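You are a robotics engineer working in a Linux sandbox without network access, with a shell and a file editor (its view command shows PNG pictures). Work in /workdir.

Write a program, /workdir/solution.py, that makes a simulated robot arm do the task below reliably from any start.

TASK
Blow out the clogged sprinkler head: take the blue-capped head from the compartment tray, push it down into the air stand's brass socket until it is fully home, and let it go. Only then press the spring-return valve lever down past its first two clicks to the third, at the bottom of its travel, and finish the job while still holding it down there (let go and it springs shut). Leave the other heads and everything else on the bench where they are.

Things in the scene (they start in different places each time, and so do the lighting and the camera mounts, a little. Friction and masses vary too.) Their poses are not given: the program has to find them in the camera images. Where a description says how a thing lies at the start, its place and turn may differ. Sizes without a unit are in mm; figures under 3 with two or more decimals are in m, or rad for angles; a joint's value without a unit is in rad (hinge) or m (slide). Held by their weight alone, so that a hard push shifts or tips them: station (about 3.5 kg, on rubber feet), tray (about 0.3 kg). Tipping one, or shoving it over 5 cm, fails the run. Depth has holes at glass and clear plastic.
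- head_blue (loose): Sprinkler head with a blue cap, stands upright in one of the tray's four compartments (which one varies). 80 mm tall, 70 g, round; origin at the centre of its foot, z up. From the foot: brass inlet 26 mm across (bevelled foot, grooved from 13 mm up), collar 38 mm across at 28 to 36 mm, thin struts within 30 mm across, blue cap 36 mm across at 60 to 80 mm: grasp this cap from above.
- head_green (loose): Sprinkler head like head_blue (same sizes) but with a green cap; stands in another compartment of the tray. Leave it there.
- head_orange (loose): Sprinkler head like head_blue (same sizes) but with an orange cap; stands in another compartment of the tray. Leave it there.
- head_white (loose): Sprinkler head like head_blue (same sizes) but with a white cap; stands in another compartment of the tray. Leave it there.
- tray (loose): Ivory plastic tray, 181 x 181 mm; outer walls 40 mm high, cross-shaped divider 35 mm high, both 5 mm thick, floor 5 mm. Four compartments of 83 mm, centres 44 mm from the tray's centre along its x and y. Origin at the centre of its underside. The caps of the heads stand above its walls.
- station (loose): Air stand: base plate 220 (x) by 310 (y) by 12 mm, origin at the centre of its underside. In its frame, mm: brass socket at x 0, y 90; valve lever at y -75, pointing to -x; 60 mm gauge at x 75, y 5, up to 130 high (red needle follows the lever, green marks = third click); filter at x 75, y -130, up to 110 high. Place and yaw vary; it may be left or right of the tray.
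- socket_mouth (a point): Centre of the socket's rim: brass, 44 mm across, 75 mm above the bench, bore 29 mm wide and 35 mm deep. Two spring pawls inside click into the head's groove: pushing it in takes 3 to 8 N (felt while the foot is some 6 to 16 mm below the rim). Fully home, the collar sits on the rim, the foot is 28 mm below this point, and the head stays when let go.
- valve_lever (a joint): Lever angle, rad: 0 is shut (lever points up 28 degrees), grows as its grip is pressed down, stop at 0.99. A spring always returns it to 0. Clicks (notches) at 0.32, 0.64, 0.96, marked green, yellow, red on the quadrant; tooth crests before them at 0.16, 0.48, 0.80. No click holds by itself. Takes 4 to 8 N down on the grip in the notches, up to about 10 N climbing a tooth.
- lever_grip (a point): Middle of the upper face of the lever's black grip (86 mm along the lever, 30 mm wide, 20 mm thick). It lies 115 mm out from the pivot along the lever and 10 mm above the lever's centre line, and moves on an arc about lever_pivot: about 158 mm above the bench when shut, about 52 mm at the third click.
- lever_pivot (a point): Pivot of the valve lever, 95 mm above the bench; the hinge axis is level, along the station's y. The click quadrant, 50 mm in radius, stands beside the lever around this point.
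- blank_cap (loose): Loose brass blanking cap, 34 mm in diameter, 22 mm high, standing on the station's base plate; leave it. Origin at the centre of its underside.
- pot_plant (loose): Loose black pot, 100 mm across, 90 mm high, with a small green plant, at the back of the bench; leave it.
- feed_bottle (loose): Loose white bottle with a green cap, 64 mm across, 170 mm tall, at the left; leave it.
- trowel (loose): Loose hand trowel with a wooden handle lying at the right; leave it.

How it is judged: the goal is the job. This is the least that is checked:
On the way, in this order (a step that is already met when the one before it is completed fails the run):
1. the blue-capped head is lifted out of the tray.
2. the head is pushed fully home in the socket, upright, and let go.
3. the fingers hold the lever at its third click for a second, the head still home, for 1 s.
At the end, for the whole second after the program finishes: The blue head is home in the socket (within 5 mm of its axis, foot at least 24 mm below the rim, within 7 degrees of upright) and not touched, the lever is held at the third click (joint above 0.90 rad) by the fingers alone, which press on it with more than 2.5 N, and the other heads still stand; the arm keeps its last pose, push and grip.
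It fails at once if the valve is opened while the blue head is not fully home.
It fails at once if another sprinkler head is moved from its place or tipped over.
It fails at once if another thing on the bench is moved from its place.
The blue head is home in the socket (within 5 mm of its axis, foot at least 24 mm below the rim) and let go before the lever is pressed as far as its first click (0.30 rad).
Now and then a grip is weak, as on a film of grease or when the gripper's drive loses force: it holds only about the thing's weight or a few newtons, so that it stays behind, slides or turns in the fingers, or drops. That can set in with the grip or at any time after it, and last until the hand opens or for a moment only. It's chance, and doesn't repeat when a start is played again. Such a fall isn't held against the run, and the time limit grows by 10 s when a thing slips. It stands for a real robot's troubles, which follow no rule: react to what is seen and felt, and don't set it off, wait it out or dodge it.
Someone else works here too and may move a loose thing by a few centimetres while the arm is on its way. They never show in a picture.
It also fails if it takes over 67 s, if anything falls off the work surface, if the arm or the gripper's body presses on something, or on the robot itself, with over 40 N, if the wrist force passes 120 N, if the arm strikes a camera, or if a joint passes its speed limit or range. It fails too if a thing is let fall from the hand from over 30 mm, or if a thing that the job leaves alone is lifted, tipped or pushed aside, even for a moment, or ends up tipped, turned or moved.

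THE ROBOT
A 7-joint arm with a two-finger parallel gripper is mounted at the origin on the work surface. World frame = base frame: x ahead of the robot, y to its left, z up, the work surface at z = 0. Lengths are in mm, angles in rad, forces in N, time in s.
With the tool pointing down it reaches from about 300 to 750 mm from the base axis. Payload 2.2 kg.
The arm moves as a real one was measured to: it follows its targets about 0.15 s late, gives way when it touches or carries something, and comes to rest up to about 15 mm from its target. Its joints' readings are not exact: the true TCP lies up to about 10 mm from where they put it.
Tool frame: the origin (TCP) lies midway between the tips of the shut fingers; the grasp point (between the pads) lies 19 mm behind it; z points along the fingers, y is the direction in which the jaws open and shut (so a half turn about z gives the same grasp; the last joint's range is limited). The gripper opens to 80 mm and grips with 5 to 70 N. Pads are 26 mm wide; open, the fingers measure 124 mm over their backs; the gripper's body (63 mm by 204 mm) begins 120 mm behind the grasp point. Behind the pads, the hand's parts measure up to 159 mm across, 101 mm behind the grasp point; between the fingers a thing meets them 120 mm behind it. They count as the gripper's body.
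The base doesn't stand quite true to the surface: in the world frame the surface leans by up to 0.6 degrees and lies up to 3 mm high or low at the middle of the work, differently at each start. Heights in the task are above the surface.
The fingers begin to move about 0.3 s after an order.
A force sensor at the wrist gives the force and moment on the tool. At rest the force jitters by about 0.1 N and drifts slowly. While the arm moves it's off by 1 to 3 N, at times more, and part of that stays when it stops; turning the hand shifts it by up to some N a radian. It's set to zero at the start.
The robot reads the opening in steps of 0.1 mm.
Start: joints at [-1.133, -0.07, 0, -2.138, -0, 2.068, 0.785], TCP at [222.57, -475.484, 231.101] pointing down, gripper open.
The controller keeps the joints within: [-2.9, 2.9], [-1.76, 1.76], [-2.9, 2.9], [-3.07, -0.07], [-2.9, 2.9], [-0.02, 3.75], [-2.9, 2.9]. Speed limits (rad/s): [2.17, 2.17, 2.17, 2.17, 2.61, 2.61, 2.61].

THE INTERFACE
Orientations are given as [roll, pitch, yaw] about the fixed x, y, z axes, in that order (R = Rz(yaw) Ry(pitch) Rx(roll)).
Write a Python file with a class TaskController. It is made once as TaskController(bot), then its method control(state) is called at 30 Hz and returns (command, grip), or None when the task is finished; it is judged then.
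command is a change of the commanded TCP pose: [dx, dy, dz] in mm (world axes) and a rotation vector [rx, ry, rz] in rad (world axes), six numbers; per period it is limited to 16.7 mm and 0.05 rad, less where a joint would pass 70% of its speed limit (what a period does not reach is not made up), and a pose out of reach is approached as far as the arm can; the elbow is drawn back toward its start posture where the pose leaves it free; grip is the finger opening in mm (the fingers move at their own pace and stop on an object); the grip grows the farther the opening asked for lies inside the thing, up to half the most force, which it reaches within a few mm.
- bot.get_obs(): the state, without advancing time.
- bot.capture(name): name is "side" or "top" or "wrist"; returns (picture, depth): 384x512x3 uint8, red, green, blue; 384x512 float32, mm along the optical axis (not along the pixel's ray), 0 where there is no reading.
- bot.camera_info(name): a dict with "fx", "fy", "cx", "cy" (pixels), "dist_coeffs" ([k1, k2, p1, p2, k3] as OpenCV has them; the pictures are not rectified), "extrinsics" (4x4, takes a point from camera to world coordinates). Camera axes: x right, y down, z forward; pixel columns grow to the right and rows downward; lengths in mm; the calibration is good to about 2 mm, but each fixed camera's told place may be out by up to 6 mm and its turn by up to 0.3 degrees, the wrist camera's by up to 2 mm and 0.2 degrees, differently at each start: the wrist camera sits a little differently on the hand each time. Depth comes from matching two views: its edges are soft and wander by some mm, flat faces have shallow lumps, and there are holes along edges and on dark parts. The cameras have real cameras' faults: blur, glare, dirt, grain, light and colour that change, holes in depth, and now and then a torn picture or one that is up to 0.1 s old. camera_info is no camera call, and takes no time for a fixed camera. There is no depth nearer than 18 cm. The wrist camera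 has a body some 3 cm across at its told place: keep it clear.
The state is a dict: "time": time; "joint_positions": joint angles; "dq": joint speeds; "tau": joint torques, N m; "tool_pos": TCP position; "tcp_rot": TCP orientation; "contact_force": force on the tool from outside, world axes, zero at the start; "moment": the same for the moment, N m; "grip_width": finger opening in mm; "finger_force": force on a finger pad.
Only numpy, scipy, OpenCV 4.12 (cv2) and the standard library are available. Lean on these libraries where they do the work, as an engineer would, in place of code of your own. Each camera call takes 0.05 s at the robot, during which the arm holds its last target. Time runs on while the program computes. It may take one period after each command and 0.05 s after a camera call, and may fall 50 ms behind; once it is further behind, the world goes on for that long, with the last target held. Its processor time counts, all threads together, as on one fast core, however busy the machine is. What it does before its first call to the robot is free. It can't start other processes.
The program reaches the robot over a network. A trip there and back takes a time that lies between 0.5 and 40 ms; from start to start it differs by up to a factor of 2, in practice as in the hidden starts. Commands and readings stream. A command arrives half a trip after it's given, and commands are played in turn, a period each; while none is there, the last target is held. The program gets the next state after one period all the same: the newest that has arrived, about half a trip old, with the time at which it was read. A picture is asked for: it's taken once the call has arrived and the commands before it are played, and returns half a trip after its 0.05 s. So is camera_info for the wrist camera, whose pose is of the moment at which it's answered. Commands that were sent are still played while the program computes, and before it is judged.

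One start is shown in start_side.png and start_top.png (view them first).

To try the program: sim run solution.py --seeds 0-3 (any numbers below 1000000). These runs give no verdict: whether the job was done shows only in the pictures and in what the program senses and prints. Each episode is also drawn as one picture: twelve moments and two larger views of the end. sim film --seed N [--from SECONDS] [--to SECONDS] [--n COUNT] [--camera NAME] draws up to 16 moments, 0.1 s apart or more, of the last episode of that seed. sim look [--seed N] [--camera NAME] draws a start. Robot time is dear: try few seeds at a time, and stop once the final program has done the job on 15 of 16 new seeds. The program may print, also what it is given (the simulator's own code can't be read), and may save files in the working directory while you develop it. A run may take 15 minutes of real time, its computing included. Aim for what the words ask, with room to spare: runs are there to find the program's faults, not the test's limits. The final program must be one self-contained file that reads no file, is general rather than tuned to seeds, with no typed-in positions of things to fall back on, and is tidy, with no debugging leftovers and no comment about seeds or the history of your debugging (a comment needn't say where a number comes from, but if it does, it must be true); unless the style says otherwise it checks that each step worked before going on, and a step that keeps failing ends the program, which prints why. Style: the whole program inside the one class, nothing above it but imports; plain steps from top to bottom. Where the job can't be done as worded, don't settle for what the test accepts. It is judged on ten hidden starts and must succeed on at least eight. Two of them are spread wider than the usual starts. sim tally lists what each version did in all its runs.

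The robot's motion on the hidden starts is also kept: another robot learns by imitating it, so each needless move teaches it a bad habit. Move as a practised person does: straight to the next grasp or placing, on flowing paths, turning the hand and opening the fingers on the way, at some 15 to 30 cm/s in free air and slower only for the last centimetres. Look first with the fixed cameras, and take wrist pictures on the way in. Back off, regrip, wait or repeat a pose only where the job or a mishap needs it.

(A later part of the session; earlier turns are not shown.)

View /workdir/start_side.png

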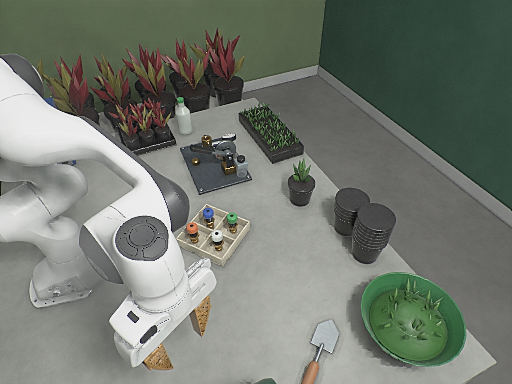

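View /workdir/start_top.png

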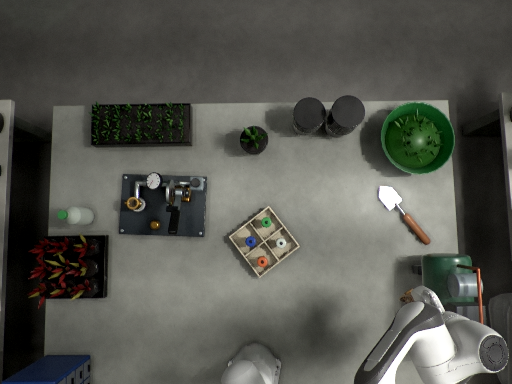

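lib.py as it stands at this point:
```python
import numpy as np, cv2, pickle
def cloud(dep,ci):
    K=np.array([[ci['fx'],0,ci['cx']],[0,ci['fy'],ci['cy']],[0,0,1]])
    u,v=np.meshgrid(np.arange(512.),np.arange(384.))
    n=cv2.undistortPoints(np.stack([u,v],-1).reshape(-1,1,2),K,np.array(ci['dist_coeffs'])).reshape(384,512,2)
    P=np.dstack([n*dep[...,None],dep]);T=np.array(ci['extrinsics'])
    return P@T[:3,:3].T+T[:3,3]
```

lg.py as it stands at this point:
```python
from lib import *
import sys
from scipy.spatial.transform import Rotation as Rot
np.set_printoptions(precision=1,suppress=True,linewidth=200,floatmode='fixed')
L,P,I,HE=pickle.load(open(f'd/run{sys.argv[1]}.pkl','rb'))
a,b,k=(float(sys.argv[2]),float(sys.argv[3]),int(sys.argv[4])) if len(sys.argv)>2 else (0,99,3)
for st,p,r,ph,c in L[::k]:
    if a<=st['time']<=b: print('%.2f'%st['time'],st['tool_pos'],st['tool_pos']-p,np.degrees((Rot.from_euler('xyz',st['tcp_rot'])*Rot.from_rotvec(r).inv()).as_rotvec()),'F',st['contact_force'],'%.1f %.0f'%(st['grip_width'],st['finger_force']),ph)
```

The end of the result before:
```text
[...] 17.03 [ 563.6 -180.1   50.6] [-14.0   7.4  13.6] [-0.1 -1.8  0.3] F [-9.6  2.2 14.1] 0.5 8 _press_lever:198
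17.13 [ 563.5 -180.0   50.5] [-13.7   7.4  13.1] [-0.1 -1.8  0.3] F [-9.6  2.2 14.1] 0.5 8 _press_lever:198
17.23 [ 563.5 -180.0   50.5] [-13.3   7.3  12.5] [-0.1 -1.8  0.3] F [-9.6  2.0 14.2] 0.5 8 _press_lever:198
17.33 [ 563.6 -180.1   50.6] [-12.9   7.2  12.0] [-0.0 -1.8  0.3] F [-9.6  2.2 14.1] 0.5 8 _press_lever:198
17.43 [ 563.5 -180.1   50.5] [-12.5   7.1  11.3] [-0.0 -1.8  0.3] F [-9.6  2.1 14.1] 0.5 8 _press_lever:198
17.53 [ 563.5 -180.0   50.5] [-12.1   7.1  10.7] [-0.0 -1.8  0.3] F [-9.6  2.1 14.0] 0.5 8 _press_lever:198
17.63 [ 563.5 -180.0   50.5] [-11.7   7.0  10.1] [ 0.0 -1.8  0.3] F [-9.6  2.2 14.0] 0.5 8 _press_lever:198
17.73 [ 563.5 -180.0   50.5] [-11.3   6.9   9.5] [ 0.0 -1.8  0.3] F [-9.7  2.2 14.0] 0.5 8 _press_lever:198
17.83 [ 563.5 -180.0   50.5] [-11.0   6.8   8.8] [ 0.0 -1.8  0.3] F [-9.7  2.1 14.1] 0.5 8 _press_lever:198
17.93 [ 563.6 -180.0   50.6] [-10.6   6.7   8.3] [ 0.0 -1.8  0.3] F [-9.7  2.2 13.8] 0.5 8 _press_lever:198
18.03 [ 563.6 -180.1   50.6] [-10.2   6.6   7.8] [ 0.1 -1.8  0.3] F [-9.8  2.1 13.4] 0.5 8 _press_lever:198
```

```bash
cd /workdir; cat > pv.py <<'E'
from lib import *
import sys
L,P,I,HE=pickle.load(open(f'd/run{sys.argv[1]}.pkl','rb'))
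R=[]
for k in (map(int,sys.argv[2:]) if sys.argv[2:] else range(len(P))):
    im=P[k][3][0][...,::-1].copy();cv2.putText(im,'%d %.2f'%(k,P[k][1]),(5,20),0,.6,(0,255,255),2);R.append(im)
while len(R)%3:R.append(R[0]*0)
cv2.imwrite('a.png',np.vstack([np.hstack(R[i:i+3]) for i in range(0,len(R),3)]))
E
python3 pv.py 2 1 3 4 9 14 15
cat > kin.py <<'E'
import numpy as np
from scipy.spatial.transform import Rotation as Rot
A=[0,0,0,82.5,-82.5,0,88];Dd=[333,0,316,0,384,0,0];AL=np.array([0,-1,1,1,-1,1,1])*np.pi/2
def fk(q,L=0):
    T=np.eye(4);ax=[];og=[]
    for a,d,al,t in zip(A,Dd,AL,q):
        ca,sa,c,s=np.cos(al),np.sin(al),np.cos(t),np.sin(t)
        T=T@np.array([[c,-s,0,a],[s*ca,c*ca,-sa,-d*sa],[s*sa,c*sa,ca,d*ca],[0,0,0,1]]);ax.append(T[:3,2]);og.append(T[:3,3])
    p=T[:3,3]+L*T[:3,2];ax=np.array(ax)
    return p,Rot.from_matrix(T[:3,:3]),np.vstack([np.cross(ax,p-np.array(og)).T,ax.T])
E
cat > id2.py <<'E'
from lib import *
from kin import *
np.set_printoptions(precision=3,suppress=True,linewidth=200)
for s in (0,1,3,7):
    L,P,I,HE=pickle.load(open(f'd/run{s}.pkl','rb'));L=L[:-1]
    st=L[0][0];p,R,J=fk(st['joint_positions']);off=R.inv().apply(st['tool_pos']-p);print(s,off)
    q=np.array([l[0]['joint_positions'] for l in L]);dq=np.array([l[0]['dq'] for l in L]);t=np.array([l[0]['time'] for l in L])
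    pc=st['tool_pos'].copy();Rc=Rot.from_euler('xyz',st['tcp_rot']);E=[]
    for l in L:
        J=fk(l[0]['joint_positions'],off[2])[2]
        e=np.r_[pc-l[0]['tool_pos'],(Rc*Rot.from_euler('xyz',l[0]['tcp_rot']).inv()).as_rotvec()];E.append(np.linalg.pinv(J)@e)
        pc=pc+l[4][0][:3];Rc=Rot.from_rotvec(l[4][0][3:])*Rc
    E=np.array(E);dd=np.gradient(dq,t,axis=0);free=np.array([np.linalg.norm(l[0]['contact_force'])<3.5 for l in L])
    img=np.full((7*170,1500,3),255,'u1')
    for j in range(7):
        m=free&(abs(dq[:,j])>.015);X=np.c_[dq[:,j],np.sign(dq[:,j]),dd[:,j],np.ones(len(t))]
        c=np.linalg.lstsq(X[m],E[m,j],rcond=None)[0];print('  j',j+1,c*[1,1e3,1e3,1e3],'res mrad %.1f'%(1e3*(X@c-E[:,j])[m].std()))
        for y,col in (((E[:,j]-c[0]*dq[:,j]-c[2]*dd[:,j])*3000,(0,0,255)),(dq[:,j]*200,(255,0,0)),(0*t,(0,0,0))):
            cv2.polylines(img,[np.c_[t*95,j*170+85-np.clip(y,-84,84)].astype('i4')],False,col)
    if s==0: cv2.imwrite('b.png',img)
E
python3 id2.py
```

View /workdir/a.png

View /workdir/b.png

```text
0 [ -0.   -0.  312.3]
  j 1 [  0.152  -9.938  18.346 -11.629] res mrad 11.0
  j 2 [ 0.192 11.321 21.387 -4.074] res mrad 11.4
  j 3 [ 0.163 -1.193 -8.327 13.149] res mrad 12.6
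  j 4 [ 0.232  8.537 15.761 -3.985] res mrad 13.5
  j 5 [ 0.152 18.385 -2.164  5.322] res mrad 9.6
  j 6 [ 0.128 35.991  9.176 -4.082] res mrad 15.6
  j 7 [ 0.153 24.433  7.547 -5.807] res mrad 12.8
1 [ -0.   -0.  312.3]
  j 1 [ 0.139 -1.047  6.242 -6.522] res mrad 6.7
  j 2 [ 0.198  6.306 21.537 -2.937] res mrad 12.6
  j 3 [ 0.093  4.473 -0.13   9.49 ] res mrad 5.7
  j 4 [ 0.244  6.048 17.249 -2.227] res mrad 12.4
  j 5 [ 0.158 20.055 10.014 -5.9  ] res mrad 5.3
  j 6 [ 0.151 28.951 12.091 -3.482] res mrad 14.5
  j 7 [ 0.187 21.046  8.205 -2.124] res mrad 11.4
3 [ -0.   -0.  312.3]
  j 1 [ 0.081  2.263  7.627 -2.516] res mrad 8.4
  j 2 [ 0.198  6.138 18.912 -4.951] res mrad 11.4
  j 3 [ 0.084  9.746 -7.668 11.576] res mrad 9.0
  j 4 [ 0.23   4.225 16.844 -0.744] res mrad 12.7
  j 5 [ 0.153 21.506  4.714 -1.523] res mrad 5.8
  j 6 [ 0.14  26.266 13.831  2.173] res mrad 15.1
  j 7 [ 0.161 27.159  8.86  -5.268] res mrad 12.2
7 [ -0.   -0.  312.3]
  j 1 [ 0.137  0.003  8.643 -7.863] res mrad 8.6
  j 2 [ 0.177 14.505 20.759 -6.574] res mrad 15.9
  j 3 [ 0.095  4.637  2.888 11.136] res mrad 6.3
  j 4 [ 0.223 12.215 20.714 -5.489] res mrad 21.6
  j 5 [ 0.178 16.661  9.932 -4.697] res mrad 6.7
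  j 6 [ 0.124 40.828 12.243 -8.738] res mrad 16.7
  j 7 [ 0.182 22.31   7.605 -0.775] res mrad 12.2
```

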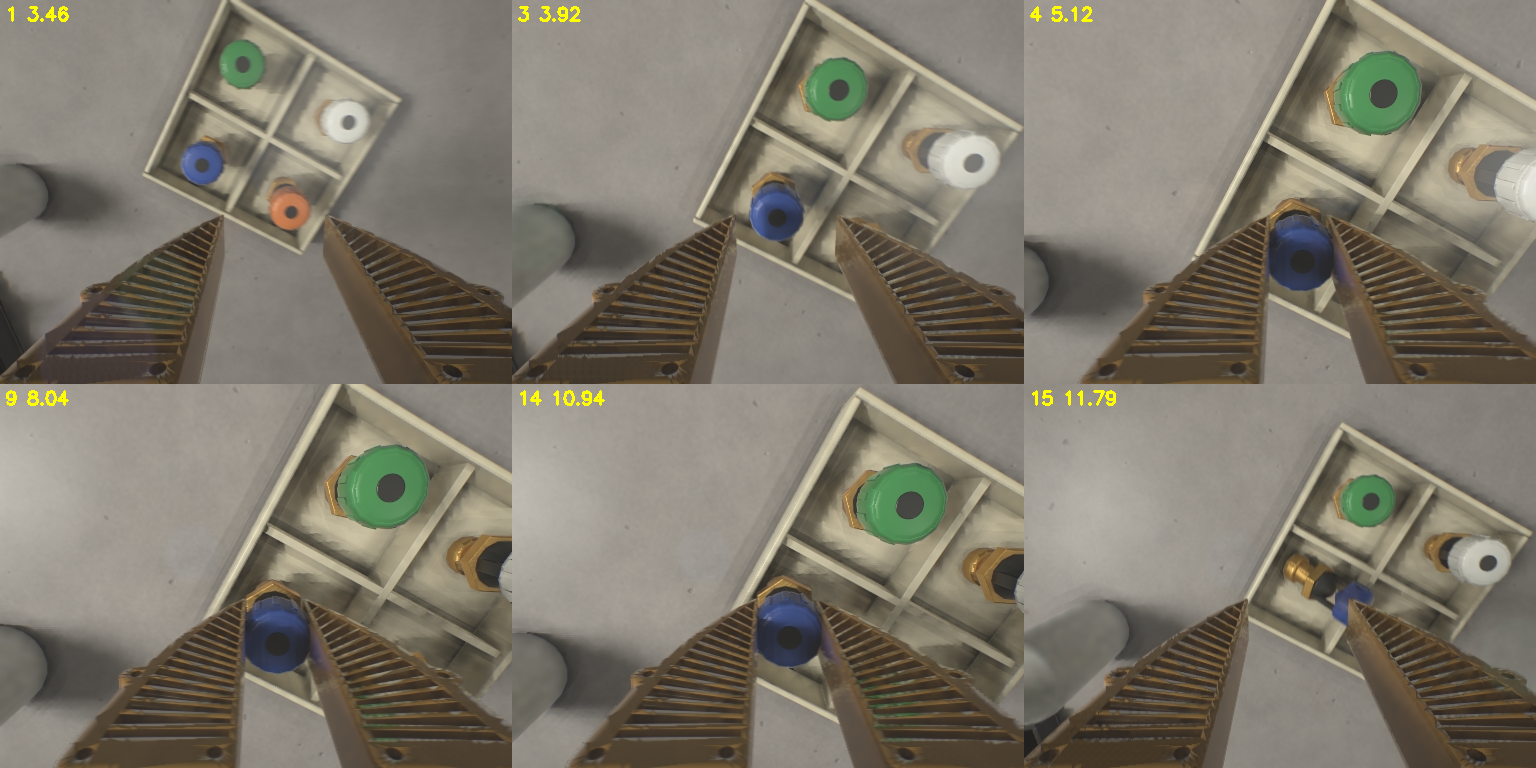

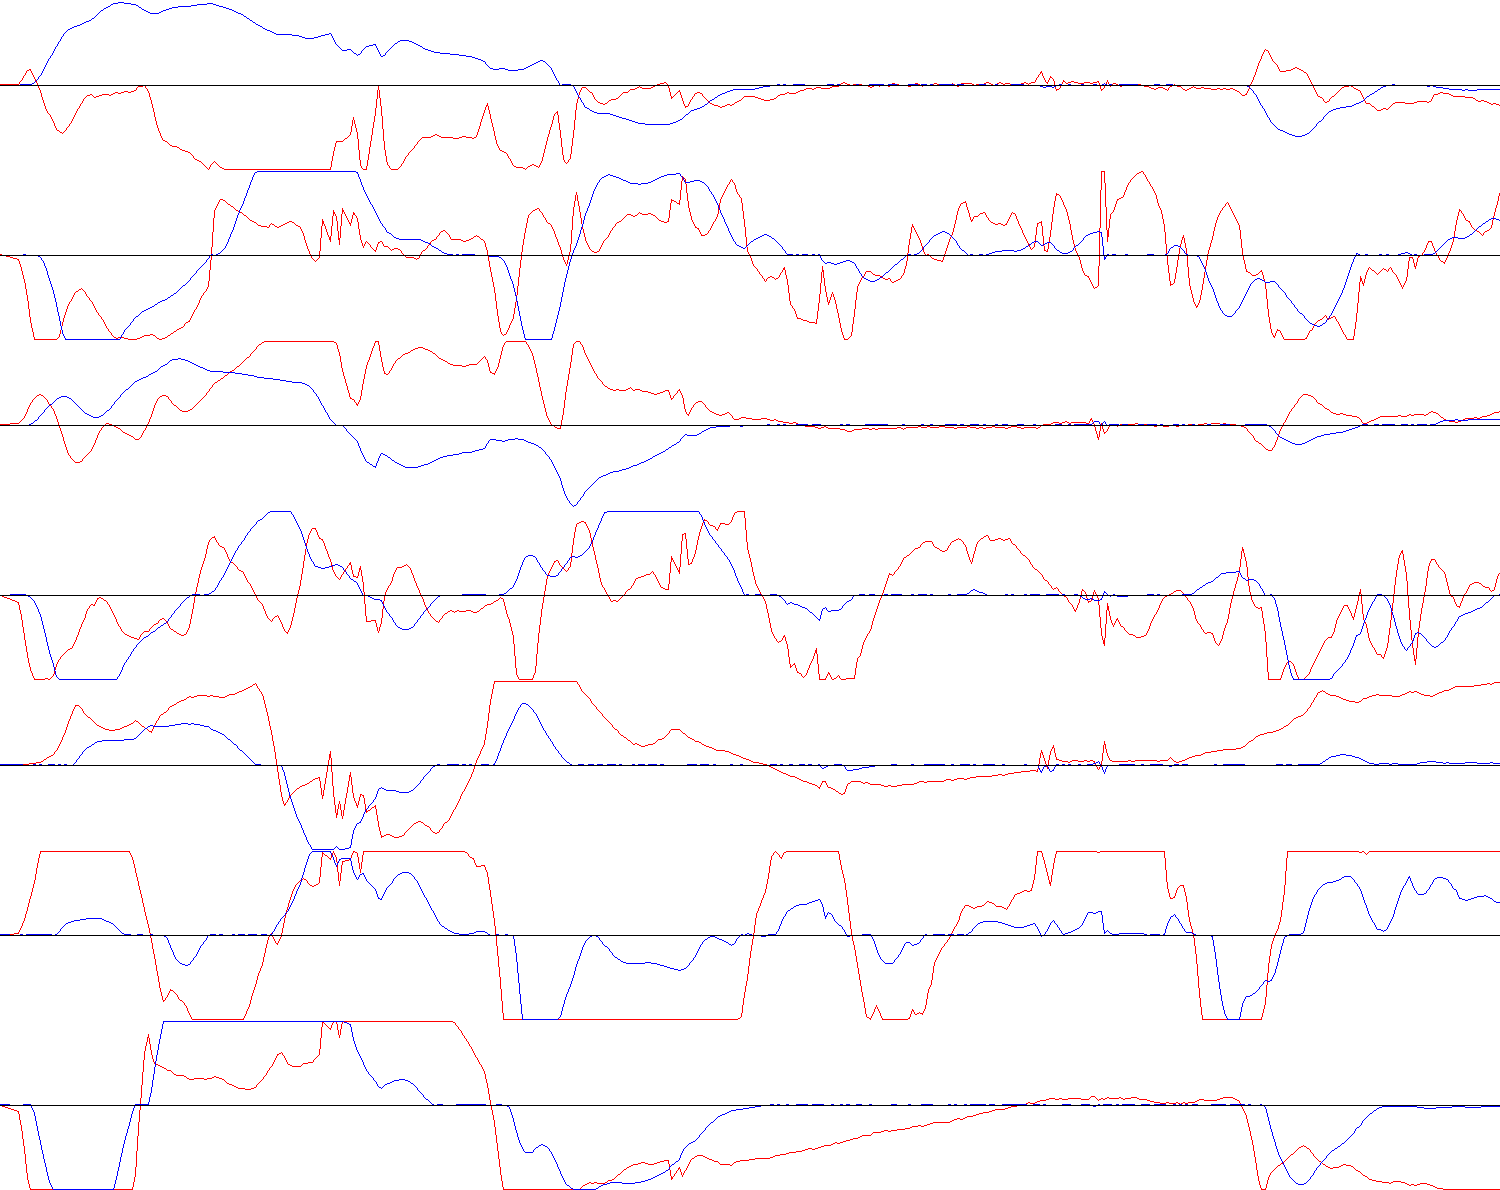

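```bash
cd /workdir; for s in 0 1 2 3 7; do cp d/run$s.pkl d/old$s.pkl; done; cat > arm.py <<'E'
import os;os.environ['OMP_NUM_THREADS']=os.environ['OPENBLAS_NUM_THREADS']='1'
import numpy as np
from scipy.spatial.transform import Rotation as Rot
A=np.array([0,0,0,82.5,-82.5,0,88])/1e3;Dd=np.array([333,0,316,0,384,0,0])/1e3;AL=np.array([0,-1,1,1,-1,1,1])*np.pi/2
MS=[4.97,.647,3.229,3.588,1.226,1.667,1.7];COM=np.array([[0,0,-.05],[0,-.03,0],[.0275,.039,-.0665],[-.053,.104,.027],[-.012,.041,-.038],[.06,-.014,-.01],[0,0,.12]]);IN=[.02,.02,.03,.025,.025,.004,.012]
Q0=np.array([-1.133,-.07,0,-2.138,0,2.068,.785]);RZ=Rot.from_euler('z',-np.pi/4).as_matrix()
def fk(q,mass=False):
    T=np.eye(4);ax=[];og=[];cm=[]
    for a,d,al,t,c0 in zip(A,Dd,AL,q,COM):
        ca,sa,c,s=np.cos(al),np.sin(al),np.cos(t),np.sin(t)
        T=T@np.array([[c,-s,0,a],[s*ca,c*ca,-sa,-d*sa],[s*sa,c*sa,ca,d*ca],[0,0,0,1]]);ax.append(T[:3,2]);og.append(T[:3,3]);cm.append(T[:3,3]+T[:3,:3]@c0)
    p=T[:3,3]+.3123*T[:3,2];ax=np.array(ax);og=np.array(og);J=np.vstack([np.cross(ax,p-og).T,ax.T]);M=None
    if mass:
        m=np.tril(np.ones((7,7)))[...,None];V=np.cross(ax[None],np.array(cm)[:,None]-og[None])*m;W=ax[None]*m
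        M=np.einsum('l,lik,ljk->ij',MS,V,V)+np.einsum('l,lik,ljk->ij',IN,W,W)
    return p,T[:3,:3]@RZ,J,M
class Arm:
    # par: 7 frictions, kx, kq, dx, dq, armature, delay, krot, mass
    def __init__(s,q,par):
        s.q=np.array(q);s.dq=np.zeros(7);s.qc=s.q.copy();s.p,s.R,_,_=fk(s.q);s.par=par;s.t=0;s.hist=[(-1,s.qc),(0,s.qc)]
    def cmd(s,c):
        s.p=s.p+c[:3]/1e3;s.R=Rot.from_rotvec(c[3:]).as_matrix()@s.R;q=s.qc
        for i in range(2):
            p,R,J,_=fk(q);Ji=np.linalg.pinv(J);q=q+Ji@np.r_[s.p-p,Rot.from_matrix(s.R@R.T).as_rotvec()]
            if i==0:q=q+(np.eye(7)-Ji@J)@(Q0-q)*.05
        s.hist=s.hist[-8:]+[(s.t+1e-6,s.qc),(s.t+1/30,q)];s.qc=q;s.run(1/30)
    def run(s,T):
        if T<1e-3:return
        P=s.par;f=P[:7];_,_,J,M=fk(s.q,True);M=M*P[14]+np.eye(7)*P[11]
        K=P[8]*np.diag([40,30,50,25,35,25,10.])+J.T@np.diag([750*P[7]]*3+[15*P[13]]*3)@J;D=P[10]*np.diag([4,6,5,5,3,2,1.])+P[9]*J.T@np.diag([37]*3+[2]*3)@J
        n=max(1,round(T*120));h=T/n;ht=[a for a,b in s.hist];hq=np.array([b for a,b in s.hist])
        for i in range(n):
            s.t+=h;qc=np.array([np.interp(s.t-P[12],ht,hq[:,j]) for j in range(7)])
            B=M/h+D;b=M@s.dq/h+K@(qc-s.q);v=s.dq
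            for k in range(6): v=np.linalg.solve(B+np.diag(f/np.maximum(abs(v),.002)),b)
            s.dq=v;s.q=s.q+h*v
    def state(s):
        p,R,_,_=fk(s.q);return dict(time=s.t,tool_pos=p*1e3,tcp_rot=Rot.from_matrix(R).as_euler('xyz'),joint_positions=s.q,dq=s.dq,contact_force=np.zeros(3),grip_width=33,finger_force=35)
E
cat > fit.py <<'E'
from arm import *
import pickle,sys
from scipy.optimize import least_squares
np.set_printoptions(precision=3,suppress=True,linewidth=200)
s=int(sys.argv[1]);L=pickle.load(open(f'd/old{s}.pkl','rb'))[0];L=[l for l in L if l[0]['time']<{0:10.8,1:8.5,3:8.3,7:8}[s]]
def res(x):
    a=Arm(L[0][0]['joint_positions'],np.exp(x));o=[]
    for l,n in zip(L,L[1:]):
        a.run(n[0]['time']-l[0]['time']-1/30);a.cmd(l[4][0]);st=a.state()
        o.append(np.r_[st['tool_pos']-n[0]['tool_pos'],200*(Rot.from_euler('xyz',st['tcp_rot'])*Rot.from_euler('xyz',n[0]['tcp_rot']).inv()).as_rotvec()])
    return np.r_[np.ravel(o),(x-x0)*2]
x0=np.log([.6,1,.6,1,.7,.7,.4,1,1,1,1,.1,.02,1,1])
r=least_squares(res,x0,diff_step=None,max_nfev=12,loss='soft_l1');print(s,np.exp(r.x),r.fun[:-15].reshape(-1,6).std(0));np.save(f'd/par{s}.npy',np.exp(r.x))
E
time (for s in 0 1 3 7; do python3 fit.py $s & done; wait)
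```

```text
1 [0.489 0.486 0.838 0.513 1.255 1.458 0.634 0.623 1.073 1.001 1.025 0.112 0.057 0.846 0.914] [1.839 2.014 2.117 1.54  1.114 0.843]
7 [0.437 0.478 0.621 0.763 1.393 1.679 0.656 0.801 1.409 0.744 1.225 0.07  0.089 0.813 0.807] [1.972 1.975 1.974 0.628 0.716 1.175]
3 [0.529 0.39  0.674 0.57  1.291 1.465 0.693 0.677 1.062 1.05  1.003 0.105 0.063 0.959 0.894] [2.48  2.35  2.504 1.14  0.982 0.997]
0 [0.323 0.48  0.492 0.953 1.025 1.665 0.592 0.874 1.281 1.004 1.023 0.105 0.088 1.051 0.762] [2.707 2.405 1.884 1.404 0.942 0.634]

real	0m50.296s
user	2m41.189s
sys	0m0.442s
```

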